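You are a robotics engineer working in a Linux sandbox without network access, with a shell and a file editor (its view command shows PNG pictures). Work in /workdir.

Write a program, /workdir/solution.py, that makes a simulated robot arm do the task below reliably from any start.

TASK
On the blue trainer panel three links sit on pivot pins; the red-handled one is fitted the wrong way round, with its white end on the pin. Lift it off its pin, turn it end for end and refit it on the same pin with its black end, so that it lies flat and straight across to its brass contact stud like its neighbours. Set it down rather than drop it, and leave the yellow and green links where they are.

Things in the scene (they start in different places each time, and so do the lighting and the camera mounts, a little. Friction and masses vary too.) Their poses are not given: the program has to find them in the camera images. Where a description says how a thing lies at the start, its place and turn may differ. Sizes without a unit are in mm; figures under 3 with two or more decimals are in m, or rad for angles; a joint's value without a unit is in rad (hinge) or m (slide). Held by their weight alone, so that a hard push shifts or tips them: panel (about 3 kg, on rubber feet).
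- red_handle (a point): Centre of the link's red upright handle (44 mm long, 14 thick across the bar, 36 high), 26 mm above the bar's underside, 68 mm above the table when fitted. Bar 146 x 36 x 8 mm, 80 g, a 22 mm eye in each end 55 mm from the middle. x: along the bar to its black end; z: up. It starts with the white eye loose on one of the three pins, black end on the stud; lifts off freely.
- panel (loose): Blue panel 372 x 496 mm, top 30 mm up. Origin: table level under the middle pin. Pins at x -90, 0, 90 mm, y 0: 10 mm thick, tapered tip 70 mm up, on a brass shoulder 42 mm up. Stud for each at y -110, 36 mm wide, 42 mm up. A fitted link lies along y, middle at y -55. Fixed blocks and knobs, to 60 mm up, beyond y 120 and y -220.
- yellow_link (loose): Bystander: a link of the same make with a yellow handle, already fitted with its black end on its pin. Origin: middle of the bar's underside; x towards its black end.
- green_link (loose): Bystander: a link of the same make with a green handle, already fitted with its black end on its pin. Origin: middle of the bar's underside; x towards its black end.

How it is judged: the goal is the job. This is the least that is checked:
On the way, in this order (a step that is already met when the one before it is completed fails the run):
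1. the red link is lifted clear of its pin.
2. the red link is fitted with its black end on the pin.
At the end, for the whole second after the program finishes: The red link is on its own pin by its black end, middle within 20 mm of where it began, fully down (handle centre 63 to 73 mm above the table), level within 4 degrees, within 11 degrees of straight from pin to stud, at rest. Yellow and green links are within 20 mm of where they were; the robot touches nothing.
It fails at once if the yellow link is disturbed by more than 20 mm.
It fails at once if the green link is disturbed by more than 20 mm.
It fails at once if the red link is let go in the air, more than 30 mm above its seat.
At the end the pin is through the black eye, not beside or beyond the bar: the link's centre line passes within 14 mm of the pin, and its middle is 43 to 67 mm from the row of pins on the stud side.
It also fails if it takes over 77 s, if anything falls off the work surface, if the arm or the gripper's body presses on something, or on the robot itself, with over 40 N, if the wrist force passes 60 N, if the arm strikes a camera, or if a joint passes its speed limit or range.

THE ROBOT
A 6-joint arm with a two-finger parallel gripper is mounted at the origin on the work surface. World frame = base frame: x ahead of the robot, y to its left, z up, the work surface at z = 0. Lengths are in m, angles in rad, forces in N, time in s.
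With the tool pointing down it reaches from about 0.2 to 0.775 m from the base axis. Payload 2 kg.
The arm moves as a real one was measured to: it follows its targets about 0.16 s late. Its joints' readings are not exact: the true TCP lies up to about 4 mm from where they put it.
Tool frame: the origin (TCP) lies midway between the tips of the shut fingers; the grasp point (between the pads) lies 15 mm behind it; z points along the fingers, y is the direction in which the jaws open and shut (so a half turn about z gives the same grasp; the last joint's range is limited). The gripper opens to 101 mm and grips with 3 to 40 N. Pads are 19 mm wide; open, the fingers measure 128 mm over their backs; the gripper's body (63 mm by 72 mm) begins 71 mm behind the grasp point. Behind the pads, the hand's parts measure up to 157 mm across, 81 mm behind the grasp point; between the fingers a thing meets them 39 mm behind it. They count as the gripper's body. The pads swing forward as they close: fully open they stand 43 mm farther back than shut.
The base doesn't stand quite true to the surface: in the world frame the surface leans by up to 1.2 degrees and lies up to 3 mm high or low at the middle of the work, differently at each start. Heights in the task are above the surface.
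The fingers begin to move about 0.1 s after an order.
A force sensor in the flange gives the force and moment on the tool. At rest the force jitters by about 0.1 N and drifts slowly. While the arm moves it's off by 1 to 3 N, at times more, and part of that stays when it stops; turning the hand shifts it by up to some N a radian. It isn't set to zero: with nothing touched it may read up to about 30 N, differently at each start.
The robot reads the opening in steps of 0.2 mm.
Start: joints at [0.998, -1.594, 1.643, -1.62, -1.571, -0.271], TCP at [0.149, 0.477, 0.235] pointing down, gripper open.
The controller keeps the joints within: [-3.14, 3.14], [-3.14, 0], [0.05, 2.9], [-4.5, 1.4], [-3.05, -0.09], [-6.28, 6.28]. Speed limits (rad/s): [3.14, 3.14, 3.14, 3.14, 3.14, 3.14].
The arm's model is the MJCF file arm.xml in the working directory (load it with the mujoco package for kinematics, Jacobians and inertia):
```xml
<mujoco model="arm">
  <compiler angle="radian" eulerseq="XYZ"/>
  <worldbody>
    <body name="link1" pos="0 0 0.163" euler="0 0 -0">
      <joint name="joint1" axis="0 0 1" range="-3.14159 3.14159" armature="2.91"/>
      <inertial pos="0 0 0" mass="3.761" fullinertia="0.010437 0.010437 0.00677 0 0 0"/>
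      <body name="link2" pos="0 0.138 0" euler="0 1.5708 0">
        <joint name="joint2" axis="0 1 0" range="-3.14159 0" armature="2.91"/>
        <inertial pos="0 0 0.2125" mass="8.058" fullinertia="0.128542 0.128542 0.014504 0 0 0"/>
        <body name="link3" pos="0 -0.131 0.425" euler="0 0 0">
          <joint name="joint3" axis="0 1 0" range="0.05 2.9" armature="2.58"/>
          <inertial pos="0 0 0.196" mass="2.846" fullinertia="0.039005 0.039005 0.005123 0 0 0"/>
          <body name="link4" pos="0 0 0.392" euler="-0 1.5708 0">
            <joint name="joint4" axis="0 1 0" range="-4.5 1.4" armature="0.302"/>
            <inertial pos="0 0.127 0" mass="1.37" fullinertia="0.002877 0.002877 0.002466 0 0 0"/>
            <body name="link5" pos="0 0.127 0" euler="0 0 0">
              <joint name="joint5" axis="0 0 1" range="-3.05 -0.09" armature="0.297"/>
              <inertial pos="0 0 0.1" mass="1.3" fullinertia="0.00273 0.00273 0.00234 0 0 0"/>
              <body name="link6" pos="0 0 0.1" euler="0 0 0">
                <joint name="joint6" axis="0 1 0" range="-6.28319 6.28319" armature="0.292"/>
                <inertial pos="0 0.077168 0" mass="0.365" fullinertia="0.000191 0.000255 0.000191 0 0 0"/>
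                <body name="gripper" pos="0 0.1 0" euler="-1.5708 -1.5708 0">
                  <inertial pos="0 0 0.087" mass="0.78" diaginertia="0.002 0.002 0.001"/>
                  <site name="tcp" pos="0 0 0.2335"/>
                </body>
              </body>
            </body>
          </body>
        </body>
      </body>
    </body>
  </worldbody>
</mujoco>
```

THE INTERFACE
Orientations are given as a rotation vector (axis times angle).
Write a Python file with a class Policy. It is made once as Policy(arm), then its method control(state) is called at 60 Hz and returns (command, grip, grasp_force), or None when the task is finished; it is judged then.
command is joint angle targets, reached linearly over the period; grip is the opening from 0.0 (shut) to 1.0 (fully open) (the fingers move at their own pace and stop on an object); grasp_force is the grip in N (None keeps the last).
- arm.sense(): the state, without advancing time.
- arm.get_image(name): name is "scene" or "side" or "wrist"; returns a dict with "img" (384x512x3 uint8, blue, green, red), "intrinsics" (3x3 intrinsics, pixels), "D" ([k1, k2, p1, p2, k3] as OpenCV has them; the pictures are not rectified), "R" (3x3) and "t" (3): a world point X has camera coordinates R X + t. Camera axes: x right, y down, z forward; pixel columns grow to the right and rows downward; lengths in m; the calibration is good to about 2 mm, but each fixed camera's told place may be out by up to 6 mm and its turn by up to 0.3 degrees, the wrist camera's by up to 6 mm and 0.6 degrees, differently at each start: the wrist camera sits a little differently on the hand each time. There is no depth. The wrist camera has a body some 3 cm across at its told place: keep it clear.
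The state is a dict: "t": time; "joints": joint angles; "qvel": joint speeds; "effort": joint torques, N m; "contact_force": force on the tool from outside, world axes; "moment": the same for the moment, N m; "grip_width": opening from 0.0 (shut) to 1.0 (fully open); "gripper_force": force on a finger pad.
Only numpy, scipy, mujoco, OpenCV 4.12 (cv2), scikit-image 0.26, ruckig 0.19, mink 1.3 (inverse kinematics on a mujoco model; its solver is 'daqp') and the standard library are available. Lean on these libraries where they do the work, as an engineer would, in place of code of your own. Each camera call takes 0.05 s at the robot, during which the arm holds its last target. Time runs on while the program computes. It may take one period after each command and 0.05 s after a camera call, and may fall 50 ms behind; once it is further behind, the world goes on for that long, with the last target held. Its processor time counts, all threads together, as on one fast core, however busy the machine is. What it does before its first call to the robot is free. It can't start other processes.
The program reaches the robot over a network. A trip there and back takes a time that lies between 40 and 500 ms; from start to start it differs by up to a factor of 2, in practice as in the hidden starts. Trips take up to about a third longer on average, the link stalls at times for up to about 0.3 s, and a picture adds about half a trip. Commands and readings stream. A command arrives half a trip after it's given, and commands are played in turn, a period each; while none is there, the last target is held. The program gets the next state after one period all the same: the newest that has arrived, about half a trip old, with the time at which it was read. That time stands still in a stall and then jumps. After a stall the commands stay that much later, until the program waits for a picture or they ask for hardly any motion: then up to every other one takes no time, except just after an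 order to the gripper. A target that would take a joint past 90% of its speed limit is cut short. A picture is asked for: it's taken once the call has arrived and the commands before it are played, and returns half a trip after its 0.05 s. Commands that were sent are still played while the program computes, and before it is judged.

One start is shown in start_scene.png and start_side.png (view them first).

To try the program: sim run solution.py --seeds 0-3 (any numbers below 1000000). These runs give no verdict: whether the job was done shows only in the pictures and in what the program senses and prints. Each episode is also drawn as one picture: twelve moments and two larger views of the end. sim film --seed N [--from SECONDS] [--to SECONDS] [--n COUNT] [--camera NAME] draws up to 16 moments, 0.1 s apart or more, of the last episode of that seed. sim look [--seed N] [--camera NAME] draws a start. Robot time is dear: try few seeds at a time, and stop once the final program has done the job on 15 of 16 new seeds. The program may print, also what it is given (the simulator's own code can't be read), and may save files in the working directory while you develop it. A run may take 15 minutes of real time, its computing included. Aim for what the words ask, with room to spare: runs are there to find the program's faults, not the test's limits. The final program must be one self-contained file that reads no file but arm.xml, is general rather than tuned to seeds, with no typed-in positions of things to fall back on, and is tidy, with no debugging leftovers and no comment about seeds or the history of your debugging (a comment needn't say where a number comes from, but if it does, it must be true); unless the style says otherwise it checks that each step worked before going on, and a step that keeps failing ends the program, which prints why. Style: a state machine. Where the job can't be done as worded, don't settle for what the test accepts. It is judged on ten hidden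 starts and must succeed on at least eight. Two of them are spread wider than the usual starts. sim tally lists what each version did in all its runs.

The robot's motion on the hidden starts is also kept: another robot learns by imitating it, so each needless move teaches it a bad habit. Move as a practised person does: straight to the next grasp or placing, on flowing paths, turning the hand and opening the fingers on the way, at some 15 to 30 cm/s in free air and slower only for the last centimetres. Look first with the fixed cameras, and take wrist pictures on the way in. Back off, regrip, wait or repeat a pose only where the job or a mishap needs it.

View /workdir/start_scene.png

View /workdir/start_side.png

```bash
cd /workdir; ls -la; cat arm.xml; sim --help; sim run --help; sim look --help; sim film --help; nproc; python -V
```

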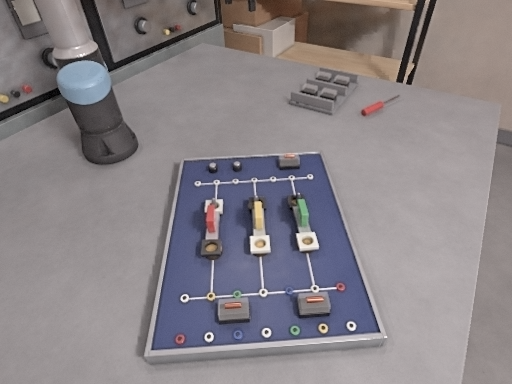

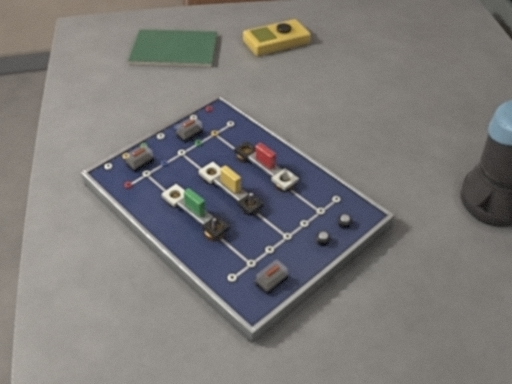

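```text
total 512
drwxr-xr-x  3 agent agent   4096 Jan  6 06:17 .
drwxr-xr-x 23 root  root    4096 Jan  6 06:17 ..
-rw-r--r--  1 agent agent   1909 Jan  1  1970 arm.xml
drwxr-xr-x  2 agent agent   4096 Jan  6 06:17 pics
-rw-r--r--  1 agent agent 245967 Jan  1  1970 start_scene.png
-rw-r--r--  1 agent agent 257283 Jan  1  1970 start_side.png
<mujoco model="arm">
  <compiler angle="radian" eulerseq="XYZ"/>
  <worldbody>
    <body name="link1" pos="0 0 0.163" euler="0 0 -0">
      <joint name="joint1" axis="0 0 1" range="-3.14159 3.14159" armature="2.91"/>
      <inertial pos="0 0 0" mass="3.761" fullinertia="0.010437 0.010437 0.00677 0 0 0"/>
      <body name="link2" pos="0 0.138 0" euler="0 1.5708 0">
        <joint name="joint2" axis="0 1 0" range="-3.14159 0" armature="2.91"/>
        <inertial pos="0 0 0.2125" mass="8.058" fullinertia="0.128542 0.128542 0.014504 0 0 0"/>
        <body name="link3" pos="0 -0.131 0.425" euler="0 0 0">
          <joint name="joint3" axis="0 1 0" range="0.05 2.9" armature="2.58"/>
          <inertial pos="0 0 0.196" mass="2.846" fullinertia="0.039005 0.039005 0.005123 0 0 0"/>
          <body name="link4" pos="0 0 0.392" euler="-0 1.5708 0">
            <joint name="joint4" axis="0 1 0" range="-4.5 1.4" armature="0.302"/>
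            <inertial pos="0 0.127 0" mass="1.37" fullinertia="0.002877 0.002877 0.002466 0 0 0"/>
            <body name="link5" pos="0 0.127 0" euler="0 0 0">
              <joint name="joint5" axis="0 0 1" range="-3.05 -0.09" armature="0.297"/>
              <inertial pos="0 0 0.1" mass="1.3" fullinertia="0.00273 0.00273 0.00234 0 0 0"/>
              <body name="link6" pos="0 0 0.1" euler="0 0 0">
                <joint name="joint6" axis="0 1 0" range="-6.28319 6.28319" armature="0.292"/>
                <inertial pos="0 0.077168 0" mass="0.365" fullinertia="0.000191 0.000255 0.000191 0 0 0"/>
                <body name="gripper" pos="0 0.1 0" euler="-1.5708 -1.5708 0">
                  <inertial pos="0 0 0.087" mass="0.78" diaginertia="0.002 0.002 0.001"/>
                  <site name="tcp" pos="0 0 0.2335"/>
                </body>
              </body>
            </body>
          </body>
        </body>
      </body>
    </body>
  </worldbody>
</mujoco>usage: sim [-h] {run,look,film,tally} ...

positional arguments:
  {run,look,film,tally}

options:
  -h, --help            show this help message and exit
usage: sim run [-h] [--seeds SEEDS] [--film] program

positional arguments:
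  program

options:
  -h, --help     show this help message and exit
  --seeds SEEDS
  --film
usage: sim look [-h] [--seed SEED] [--camera CAMERA]

options:
  -h, --help       show this help message and exit
  --seed SEED
  --camera CAMERA
usage: sim film [-h] [--seed SEED] [--from START] [--to STOP] [--n N]
                [--camera CAMERA]

options:
  -h, --help       show this help message and exit
  --seed SEED
  --from START
  --to STOP
  --n N
  --camera CAMERA
4
Python 3.13.15
```

```bash
cd /workdir; for s in 0 1 2 3 4 5; do sim look --seed $s; done; sim look --seed 0 --camera wrist; ls -la pics; sim tally
```

```text
picture: /workdir/pics/look_1.png
picture: /workdir/pics/look_2.png
picture: /workdir/pics/look_3.png
picture: /workdir/pics/look_4.png
picture: /workdir/pics/look_5.png
picture: /workdir/pics/look_6.png
picture: /workdir/pics/look_7.png
total 1728
drwxr-xr-x 2 agent agent   4096 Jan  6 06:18 .
drwxr-xr-x 3 agent agent   4096 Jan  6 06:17 ..
-rw-r--r-- 1 agent agent 253786 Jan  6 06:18 look_1.png
-rw-r--r-- 1 agent agent 263766 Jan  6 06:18 look_2.png
-rw-r--r-- 1 agent agent 247514 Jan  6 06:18 look_3.png
-rw-r--r-- 1 agent agent 254368 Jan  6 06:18 look_4.png
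-rw-r--r-- 1 agent agent 248699 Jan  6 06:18 look_5.png
-rw-r--r-- 1 agent agent 256001 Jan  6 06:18 look_6.png
-rw-r--r-- 1 agent agent 225106 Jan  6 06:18 look_7.png
no runs yet
```

```bash
cd /workdir; cat > /tmp/mont.py <<'E'
import cv2,sys,numpy as np
out=sys.argv[1]; n=int(sys.argv[2]); ims=[cv2.imread(f) for f in sys.argv[3:]]
while len(ims)%n: ims.append(np.zeros_like(ims[0]))
cv2.imwrite(out,np.vstack([np.hstack(ims[i:i+n]) for i in range(0,len(ims),n)]))
E
python /tmp/mont.py /tmp/m.png 3 pics/look_?.png
```

View /tmp/m.png

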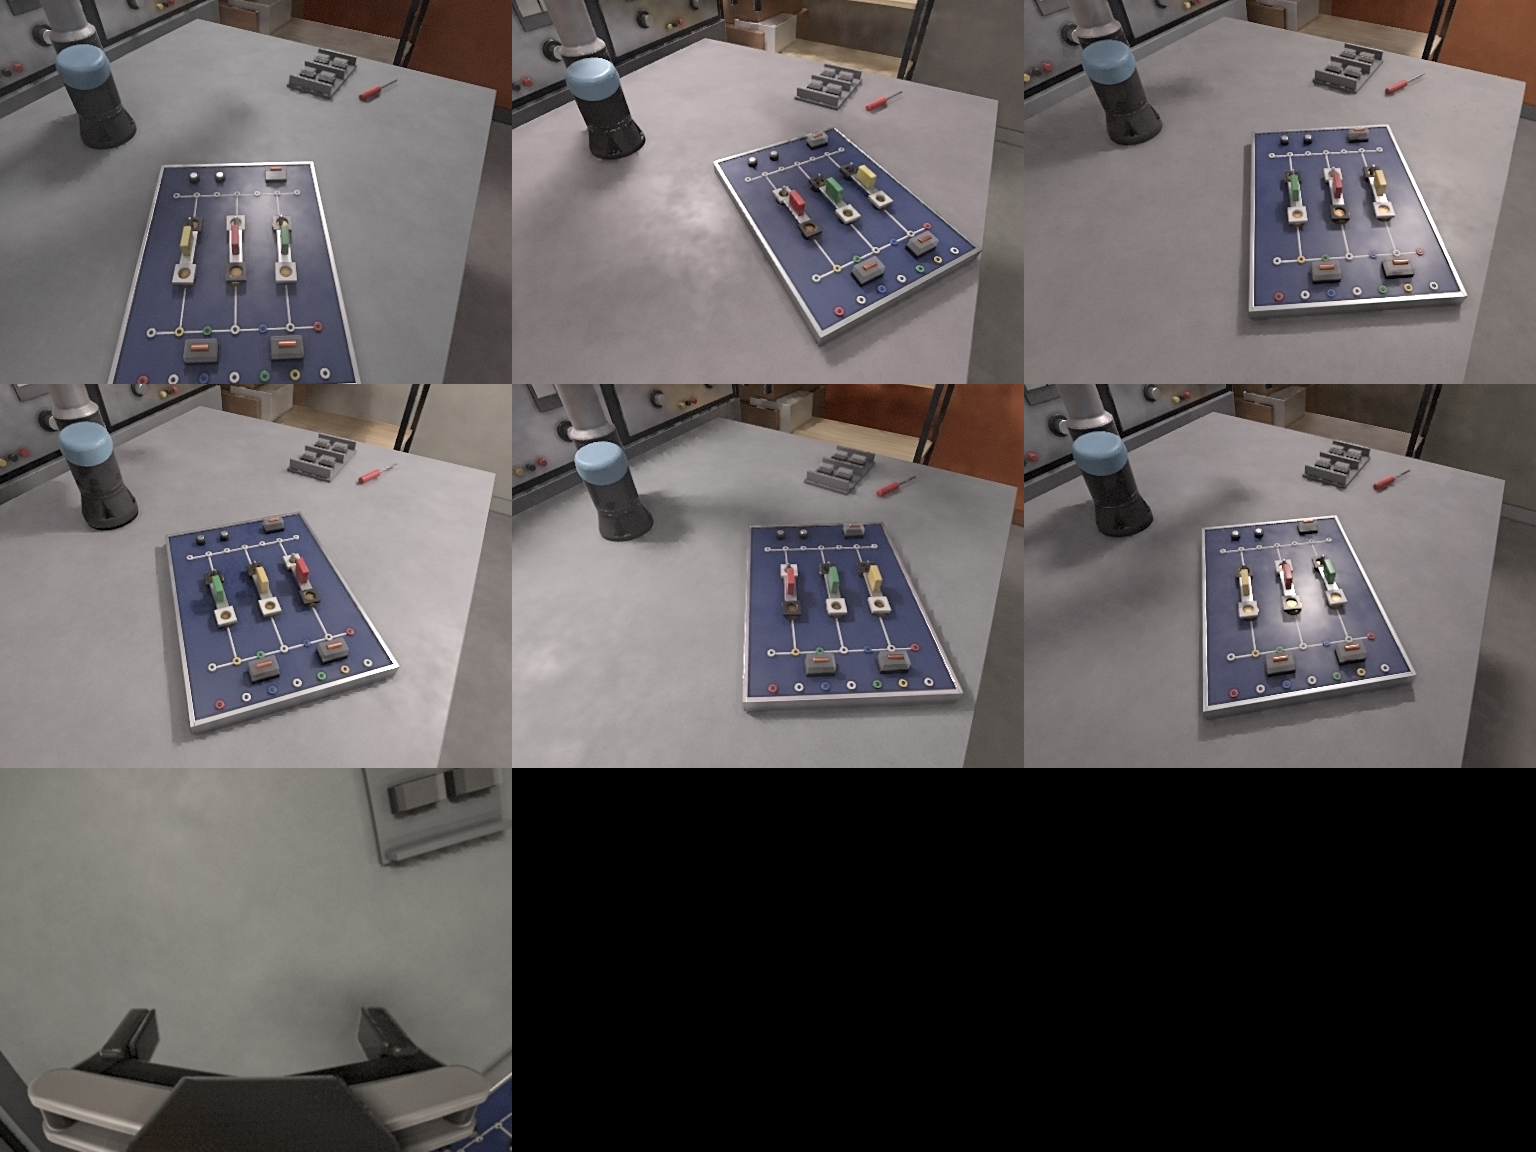

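```bash
cd /workdir; mkdir -p dev; cat > dev/probe.py <<'E'
import pickle,time,os,numpy as np
class Policy:
    def __init__(s,arm):
        s.arm=arm
    def control(s,st):
        d={'state':st}
        for n in ('scene','side','wrist'):
            d[n]=s.arm.get_image(n); print(n,s.arm.sense()['t'])
        pickle.dump(d,open('/workdir/dev/p_%d.pkl'%int(time.time()*1000),'wb'))
        print(st)
        for n in ('scene','side','wrist'):
            c=d[n]; print(n,{k:np.round(v,4).tolist() for k,v in c.items() if k!='img'}, -np.array(c['R']).T@c['t'])
        return None
E
sim run dev/probe.py --seeds 0-7; ls dev pics
```

```text
seed 0: ran (2.92 s)
  peaks (forces smoothed over 0.04 s; joint_speed as a share of its limit): {'wrist_N': 0.02, 'joint_speed': 0.0}
  printed:
    scene 0.3833
    side 0.9083
    wrist 1.4583
    {'t': 0.0, 'joints': array([ 0.997692, -1.5939  ,  1.643412, -1.6203  , -1.5708  , -0.271308]), 'qvel': array([ 0.0010573 , -0.00072863, -0.00323013,  0.00010912, -0.0027565 ,
            0.00038756]), 'effort': array([ 4.01851337e-03, -2.20791524e+01, -2.24724172e+01, -2.37678636e+00,
           -8.70535413e-03,  2.32806902e-03]), 'contact_force': array([ 2.70653976,  4.97127031, -8.31216102]), 'moment': array([ 0.12645228, -0.16126451, -0.05468821]), 'gripper_force': 0.0, 'grip_width': 0.9997619047619049}
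    scene {'intrinsics': [[326.7221, 0.0, 261.2196], [0.0, 326.7221, 192.8191], [0.0, 0.0, 1.0]], 'D': [-0.0154, 0.0, 0.0, 0.0, 0.0], 'R': [[0.8633, 0.5047, 0.0054], [0.3673, -0.6208, -0.6926], [-0.3462, 0.5999, -0.7213]], 't': [-0.4377, -0.1659, 0.9501]} [ 0.76767867 -0.45205977  0.57278979]
    side {'intrinsics': [[631.4146, 0.0, 247.2873], [0.0, 631.4146, 175.5128], [0.0, 0.0, 1.0]], 'D': [-0.2901, 0.0, 0.0, 0.0, 0.0], 'R': [[-0.9926, 0.1199, 0.0175], [0.0757, 0.7262, -0.6834], [-0.0946, -0.677, -0.7299]], 't': [0.5372, 0.0386, 1.2147]} [0.64521494 0.72991213 0.90359649]
    wrist {'intrinsics': [[299.1555, 0.0, 255.6369], [0.0, 299.1555, 192.4305], [0.0, 0.0, 1.0]], 'D': [-0.0776, 0.0, 0.0, 0.0, 0.0], 'R': [[0.9548, -0.2974, -0.0001], [-0.2775, -0.8911, 0.3591], [-0.1069, -0.3428, -0.9333]], 't': [-0.0001, 0.3944, 0.5903]} [0.17269153 0.55375134 0.40925207]
seed 1: ran (3.38 s)
  peaks (forces smoothed over 0.04 s; joint_speed as a share of its limit): {'wrist_N': 0.02, 'joint_speed': 0.0}
  printed:
    scene 0.4917
    side 1.1833
    wrist 1.8667
    {'t': 0.0, 'joints': array([ 0.997704, -1.5939  ,  1.6434  , -1.6203  , -1.5708  , -0.271296]), 'qvel': array([-0.00018569,  0.00056847, -0.00179261, -0.00011016,  0.0023386 ,
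            0.00126038]), 'effort': array([-4.54394999e-01, -2.12878549e+01, -2.25216096e+01, -2.40896465e+00,
           -1.42654934e-02,  5.21368047e-03]), 'contact_force': array([ 0.67656808, -4.90374236, -2.14784111]), 'moment': array([-0.04971743,  0.02022323, -0.05307163]), 'gripper_force': 0.0, 'grip_width': 0.9997619047619049}
    scene {'intrinsics': [[326.7221, 0.0, 261.2196], [0.0, 326.7221, 192.8191], [0.0, 0.0, 1.0]], 'D': [-0.0154, 0.0, 0.0, 0.0, 0.0], 'R': [[0.8727, 0.4883, -0.0082], [0.3255, -0.5941, -0.7356], [-0.3641, 0.6392, -0.6774]], 't': [-0.4477, -0.1388, 0.9427]} [ 0.7791105  -0.46648722  0.53274038]
    side {'intrinsics': [[631.4146, 0.0, 247.2873], [0.0, 631.4146, 175.5128], [0.0, 0.0, 1.0]], 'D': [-0.2901, 0.0, 0.0, 0.0, 0.0], 'R': [[-0.9878, 0.1555, 0.0016], [0.1115, 0.7157, -0.6894], [-0.1083, -0.6809, -0.7243]], 't': [0.5326, 0.009, 1.2403]} [0.65946769 0.75524557 0.90381282]
    wrist {'intrinsics': [[299.1555, 0.0, 255.6369], [0.0, 299.1555, 192.4305], [0.0, 0.0, 1.0]], 'D': [-0.0776, 0.0, 0.0, 0.0, 0.0], 'R': [[0.9548, -0.2974, -0.0001], [-0.2775, -0.8911, 0.3591], [-0.1069, -0.3428, -0.9333]], 't': [-0.0001, 0.3944, 0.5903]} [0.17269579 0.55374997 0.40925589]
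seed 2: ran (3.27 s)
  peaks (forces smoothed over 0.04 s; joint_speed as a share of its limit): {'wrist_N': 0.02, 'joint_speed': 0.0}
  printed:
    scene 0.4583
    side 1.1083
    wrist 1.7583
    {'t': 0.0, 'joints': array([ 0.997704, -1.5939  ,  1.6434  , -1.6203  , -1.5708  , -0.271296]), 'qvel': array([-0.0006008 , -0.00079526,  0.00129575,  0.00031708,  0.00148433,
           -0.0014186 ]), 'effort': array([ 1.10528832e-01, -2.22749457e+01, -2.24600917e+01, -2.36947904e+00,
           -5.55858080e-03, -4.13805295e-03]), 'contact_force': array([-0.20442351, -1.73339488, -7.17704587]), 'moment': array([ 0.05702731,  0.1004908 , -0.02509708]), 'gripper_force': 0.0, 'grip_width': 0.9997619047619049}
    scene {'intrinsics': [[326.7221, 0.0, 261.2196], [0.0, 326.7221, 192.8191], [0.0, 0.0, 1.0]], 'D': [-0.0154, 0.0, 0.0, 0.0, 0.0], 'R': [[0.8561, 0.5167, -0.007], [0.3698, -0.6221, -0.6901], [-0.3609, 0.5882, -0.7237]], 't': [-0.4369, -0.1853, 0.9481]} [ 0.78481431 -0.44724124  0.55519586]
    side {'intrinsics': [[631.4146, 0.0, 247.2873], [0.0, 631.4146, 175.5128], [0.0, 0.0, 1.0]], 'D': [-0.2901, 0.0, 0.0, 0.0, 0.0], 'R': [[-0.9944, 0.1058, 0.0002], [0.078, 0.7348, -0.6738], [-0.0715, -0.67, -0.739]], 't': [0.5548, 0.0355, 1.2389]} [0.63746561 0.74522649 0.9392681 ]
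    wrist {'intrinsics': [[299.1555, 0.0, 255.6369], [0.0, 299.1555, 192.4305], [0.0, 0.0, 1.0]], 'D': [-0.0776, 0.0, 0.0, 0.0, 0.0], 'R': [[0.9548, -0.2974, -0.0001], [-0.2775, -0.8911, 0.3591], [-0.1069, -0.3428, -0.9333]], 't': [-0.0002, 0.3944, 0.5903]} [0.17270134 0.55374609 0.40926108]
seed 3: ran (2.66 s)
  peaks (forces smoothed over 0.04 s; joint_speed as a share of its limit): {'wrist_N': 0.03, 'joint_speed': 0.0}
  printed:
    scene 0.3167
    side 0.7667
    wrist 1.225
    {'t': 0.0, 'joints': array([ 0.997704, -1.5939  ,  1.6434  , -1.6203  , -1.570788, -0.271296]), 'qvel': array([-1.03683259e-03,  1.11745467e-03,  1.14145613e-03, -8.50226869e-05,
            3.35725317e-04, -1.09119416e-03]), 'effort': array([ 5.35207131e-01, -2.23685183e+01, -2.24524694e+01, -2.35891571e+00,
            2.85156126e-02, -8.08812078e-04]), 'contact_force': array([2.39647553, 0.10383698, 0.4454384 ]), 'moment': array([ 0.00014891, -0.0318708 , -0.01332182]), 'gripper_force': 0.0, 'grip_width': 0.9997619047619049}
    scene {'intrinsics': [[326.7221, 0.0, 261.2196], [0.0, 326.7221, 192.8191], [0.0, 0.0, 1.0]], 'D': [-0.0154, 0.0, 0.0, 0.0, 0.0], 'R': [[0.8571, 0.5148, 0.016], [0.3834, -0.617, -0.6873], [-0.344, 0.5952, -0.7262]], 't': [-0.4372, -0.1935, 0.9474]} [ 0.77485866 -0.45817388  0.56207257]
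    side {'intrinsics': [[631.4146, 0.0, 247.2873], [0.0, 631.4146, 175.5128], [0.0, 0.0, 1.0]], 'D': [-0.2901, 0.0, 0.0, 0.0, 0.0], 'R': [[-0.9928, 0.1192, -0.0132], [0.0937, 0.7021, -0.7058], [-0.0749, -0.702, -0.7082]], 't': [0.5237, 0.0437, 1.2133]} [0.60667948 0.75862582 0.89706624]
    wrist {'intrinsics': [[299.1555, 0.0, 255.6369], [0.0, 299.1555, 192.4305], [0.0, 0.0, 1.0]], 'D': [-0.0776, 0.0, 0.0, 0.0, 0.0], 'R': [[0.9548, -0.2974, -0.0001], [-0.2775, -0.8911, 0.3591], [-0.1069, -0.3428, -0.9333]], 't': [-0.0001, 0.3944, 0.5903]} [0.17269394 0.55374845 0.40925458]
seed 4: ran (3.05 s)
  peaks (forces smoothed over 0.04 s; joint_speed as a share of its limit): {'wrist_N': 0.02, 'joint_speed': 0.0}
  printed:
    scene 0.4083
    side 0.9917
    wrist 1.575
    {'t': 0.0, 'joints': array([ 0.997704, -1.5939  ,  1.6434  , -1.6203  , -1.5708  , -0.271296]), 'qvel': array([-0.00036232,  0.00026542, -0.00053583, -0.00101945, -0.00108562,
            0.00067013]), 'effort': array([-3.30332506e-01, -2.13229746e+01, -2.25261360e+01, -2.40679365e+00,
           -1.61295628e-02, -3.17061553e-03]), 'contact_force': array([-6.09297483, -0.6128286 , -1.78369925]), 'moment': array([ 0.00195764,  0.18988458, -0.06302254]), 'gripper_force': 0.0, 'grip_width': 0.9997619047619049}
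    scene {'intrinsics': [[326.7221, 0.0, 261.2196], [0.0, 326.7221, 192.8191], [0.0, 0.0, 1.0]], 'D': [-0.0154, 0.0, 0.0, 0.0, 0.0], 'R': [[0.8437, 0.5363, -0.0215], [0.3618, -0.5979, -0.7153], [-0.3965, 0.5957, -0.6985]], 't': [-0.4251, -0.1391, 0.9614]} [ 0.79019359 -0.42787163  0.5628762 ]
    side {'intrinsics': [[631.4146, 0.0, 247.2873], [0.0, 631.4146, 175.5128], [0.0, 0.0, 1.0]], 'D': [-0.2901, 0.0, 0.0, 0.0, 0.0], 'R': [[-0.9838, 0.1787, 0.017], [0.1183, 0.7168, -0.6872], [-0.135, -0.674, -0.7263]], 't': [0.5139, 0.0294, 1.2511]} [0.67093573 0.73036183 0.92008582]
    wrist {'intrinsics': [[299.1555, 0.0, 255.6369], [0.0, 299.1555, 192.4305], [0.0, 0.0, 1.0]], 'D': [-0.0776, 0.0, 0.0, 0.0, 0.0], 'R': [[0.9548, -0.2974, -0.0001], [-0.2775, -0.8911, 0.3591], [-0.1069, -0.3428, -0.9333]], 't': [-0.0001, 0.3944, 0.5903]} [0.17269603 0.55375137 0.40925583]
seed 5: ran (3.32 s)
  peaks (forces smoothed over 0.04 s; joint_speed as a share of its limit): {'wrist_N': 0.05, 'joint_speed': 0.0}
  printed:
    scene 0.4667
    side 1.1333
    wrist 1.8083
    {'t': 0.0, 'joints': array([ 0.997704, -1.5939  ,  1.6434  , -1.620312, -1.5708  , -0.271308]), 'qvel': array([ 0.00057043,  0.00226142, -0.0014209 , -0.00098996, -0.00042574,
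           -0.00056718]), 'effort': array([ 1.26829732e-02, -2.23165917e+01, -2.24638387e+01, -2.36317839e+00,
           -2.05079171e-02,  2.68618853e-03]), 'contact_force': array([ 1.04162025, -5.81228962, -1.17118102]), 'moment': array([-0.3472017 , -0.11180057,  0.23992095]), 'gripper_force': 0.0, 'grip_width': 0.9997619047619049}
    scene {'intrinsics': [[326.7221, 0.0, 261.2196], [0.0, 326.7221, 192.8191], [0.0, 0.0, 1.0]], 'D': [-0.0154, 0.0, 0.0, 0.0, 0.0], 'R': [[0.8725, 0.4881, 0.0214], [0.3547, -0.6028, -0.7147], [-0.336, 0.6312, -0.6991]], 't': [-0.459, -0.1616, 0.9412]} [ 0.77400788 -0.46742383  0.55234254]
    side {'intrinsics': [[631.4146, 0.0, 247.2873], [0.0, 631.4146, 175.5128], [0.0, 0.0, 1.0]], 'D': [-0.2901, 0.0, 0.0, 0.0, 0.0], 'R': [[-0.9896, 0.1431, -0.0156], [0.115, 0.721, -0.6833], [-0.0865, -0.678, -0.73]], 't': [0.5305, 0.0295, 1.2278]} [0.62784084 0.73515894 0.92470949]
    wrist {'intrinsics': [[299.1555, 0.0, 255.6369], [0.0, 299.1555, 192.4305], [0.0, 0.0, 1.0]], 'D': [-0.0776, 0.0, 0.0, 0.0, 0.0], 'R': [[0.9548, -0.2974, -0.0001], [-0.2775, -0.8911, 0.3591], [-0.1069, -0.3428, -0.9333]], 't': [-0.0002, 0.3944, 0.5903]} [0.17269836 0.55374659 0.40925878]
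seed 6: ran (2.96 s)
  peaks (forces smoothed over 0.04 s; joint_speed as a share of its limit): {'wrist_N': 0.02, 'joint_speed': 0.0}
  printed:
    scene 0.3833
    side 0.9417
    wrist 1.4917
    {'t': 0.0, 'joints': array([ 0.997692, -1.5939  ,  1.6434  , -1.6203  , -1.570812, -0.271296]), 'qvel': array([-0.00098027,  0.00202678,  0.00016471, -0.0011548 , -0.00062437,
            0.00061363]), 'effort': array([-3.86948123e-01, -2.15110295e+01, -2.25115684e+01, -2.39360996e+00,
           -1.56187409e-02,  2.54601216e-03]), 'contact_force': array([-2.49973939,  6.68873778,  0.72550501]), 'moment': array([0.17640519, 0.05486343, 0.06208138]), 'gripper_force': 0.0, 'grip_width': 0.9997619047619049}
    scene {'intrinsics': [[326.7221, 0.0, 261.2196], [0.0, 326.7221, 192.8191], [0.0, 0.0, 1.0]], 'D': [-0.0154, 0.0, 0.0, 0.0, 0.0], 'R': [[0.8694, 0.494, -0.0072], [0.3424, -0.613, -0.7121], [-0.3561, 0.6166, -0.7021]], 't': [-0.4477, -0.1418, 0.953]} [ 0.77721702 -0.45342828  0.56484836]
    side {'intrinsics': [[631.4146, 0.0, 247.2873], [0.0, 631.4146, 175.5128], [0.0, 0.0, 1.0]], 'D': [-0.2901, 0.0, 0.0, 0.0, 0.0], 'R': [[-0.9897, 0.1398, 0.0306], [0.0788, 0.7108, -0.6989], [-0.1195, -0.6893, -0.7145]], 't': [0.5203, 0.0594, 1.2364]} [0.65799654 0.737328   0.90902936]
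    wrist {'intrinsics': [[299.1555, 0.0, 255.6369], [0.0, 299.1555, 192.4305], [0.0, 0.0, 1.0]], 'D': [-0.0776, 0.0, 0.0, 0.0, 0.0], 'R': [[0.9548, -0.2974, -0.0001], [-0.2775, -0.8911, 0.3591], [-0.1069, -0.3428, -0.9333]], 't': [-0.0001, 0.3944, 0.5903]} [0.17269489 0.55374945 0.40925537]
seed 7: ran (2.49 s)
  peaks (forces smoothed over 0.04 s; joint_speed as a share of its limit): {'wrist_N': 0.03, 'joint_speed': 0.0}
  printed:
    scene 0.2833
    side 0.675
    wrist 1.075
    {'t': 0.0, 'joints': array([ 0.997692, -1.5939  ,  1.6434  , -1.620312, -1.5708  , -0.271308]), 'qvel': array([-8.80818052e-04,  1.70076288e-04,  2.71512157e-04,  6.62979111e-05,
            1.47495278e-03, -1.48019031e-03]), 'effort': array([ 2.73073171e-01, -2.24873183e+01, -2.24489174e+01, -2.34706363e+00,
           -3.31464402e-03, -7.97618340e-03]), 'contact_force': array([ 1.42017339, -4.68387289,  0.49121093]), 'moment': array([-0.09656073, -0.03180458,  0.00305819]), 'gripper_force': 0.0, 'grip_width': 0.9997619047619049}
    scene {'intrinsics': [[326.7221, 0.0, 261.2196], [0.0, 326.7221, 192.8191], [0.0, 0.0, 1.0]], 'D': [-0.0154, 0.0, 0.0, 0.0, 0.0], 'R': [[0.8892, 0.4574, -0.0067], [0.3148, -0.6226, -0.7165], [-0.3319, 0.635, -0.6976]], 't': [-0.4537, -0.1504, 0.9219]} [ 0.75670342 -0.47152175  0.5323    ]
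    side {'intrinsics': [[631.4146, 0.0, 247.2873], [0.0, 631.4146, 175.5128], [0.0, 0.0, 1.0]], 'D': [-0.2901, 0.0, 0.0, 0.0, 0.0], 'R': [[-0.9871, 0.1582, -0.0259], [0.1362, 0.7424, -0.6559], [-0.0845, -0.651, -0.7544]], 't': [0.5199, -0.0109, 1.2211]} [0.61784699 0.72071672 0.92748349]
    wrist {'intrinsics': [[299.1555, 0.0, 255.6369], [0.0, 299.1555, 192.4305], [0.0, 0.0, 1.0]], 'D': [-0.0776, 0.0, 0.0, 0.0, 0.0], 'R': [[0.9548, -0.2974, -0.0001], [-0.2775, -0.8911, 0.3591], [-0.1069, -0.3428, -0.9333]], 't': [-0.0002, 0.3944, 0.5903]} [0.1726983  0.55374881 0.40925817]
8 run
dev:
p_1799216364557.pkl
p_1799216364602.pkl
p_1799216364951.pkl
p_1799216367185.pkl
p_1799216377717.pkl
p_1799216380026.pkl
p_1799216380143.pkl
p_1799216382411.pkl
probe.py

pics:
look_1.png
look_2.png
look_3.png
look_4.png
look_5.png
look_6.png
look_7.png
```

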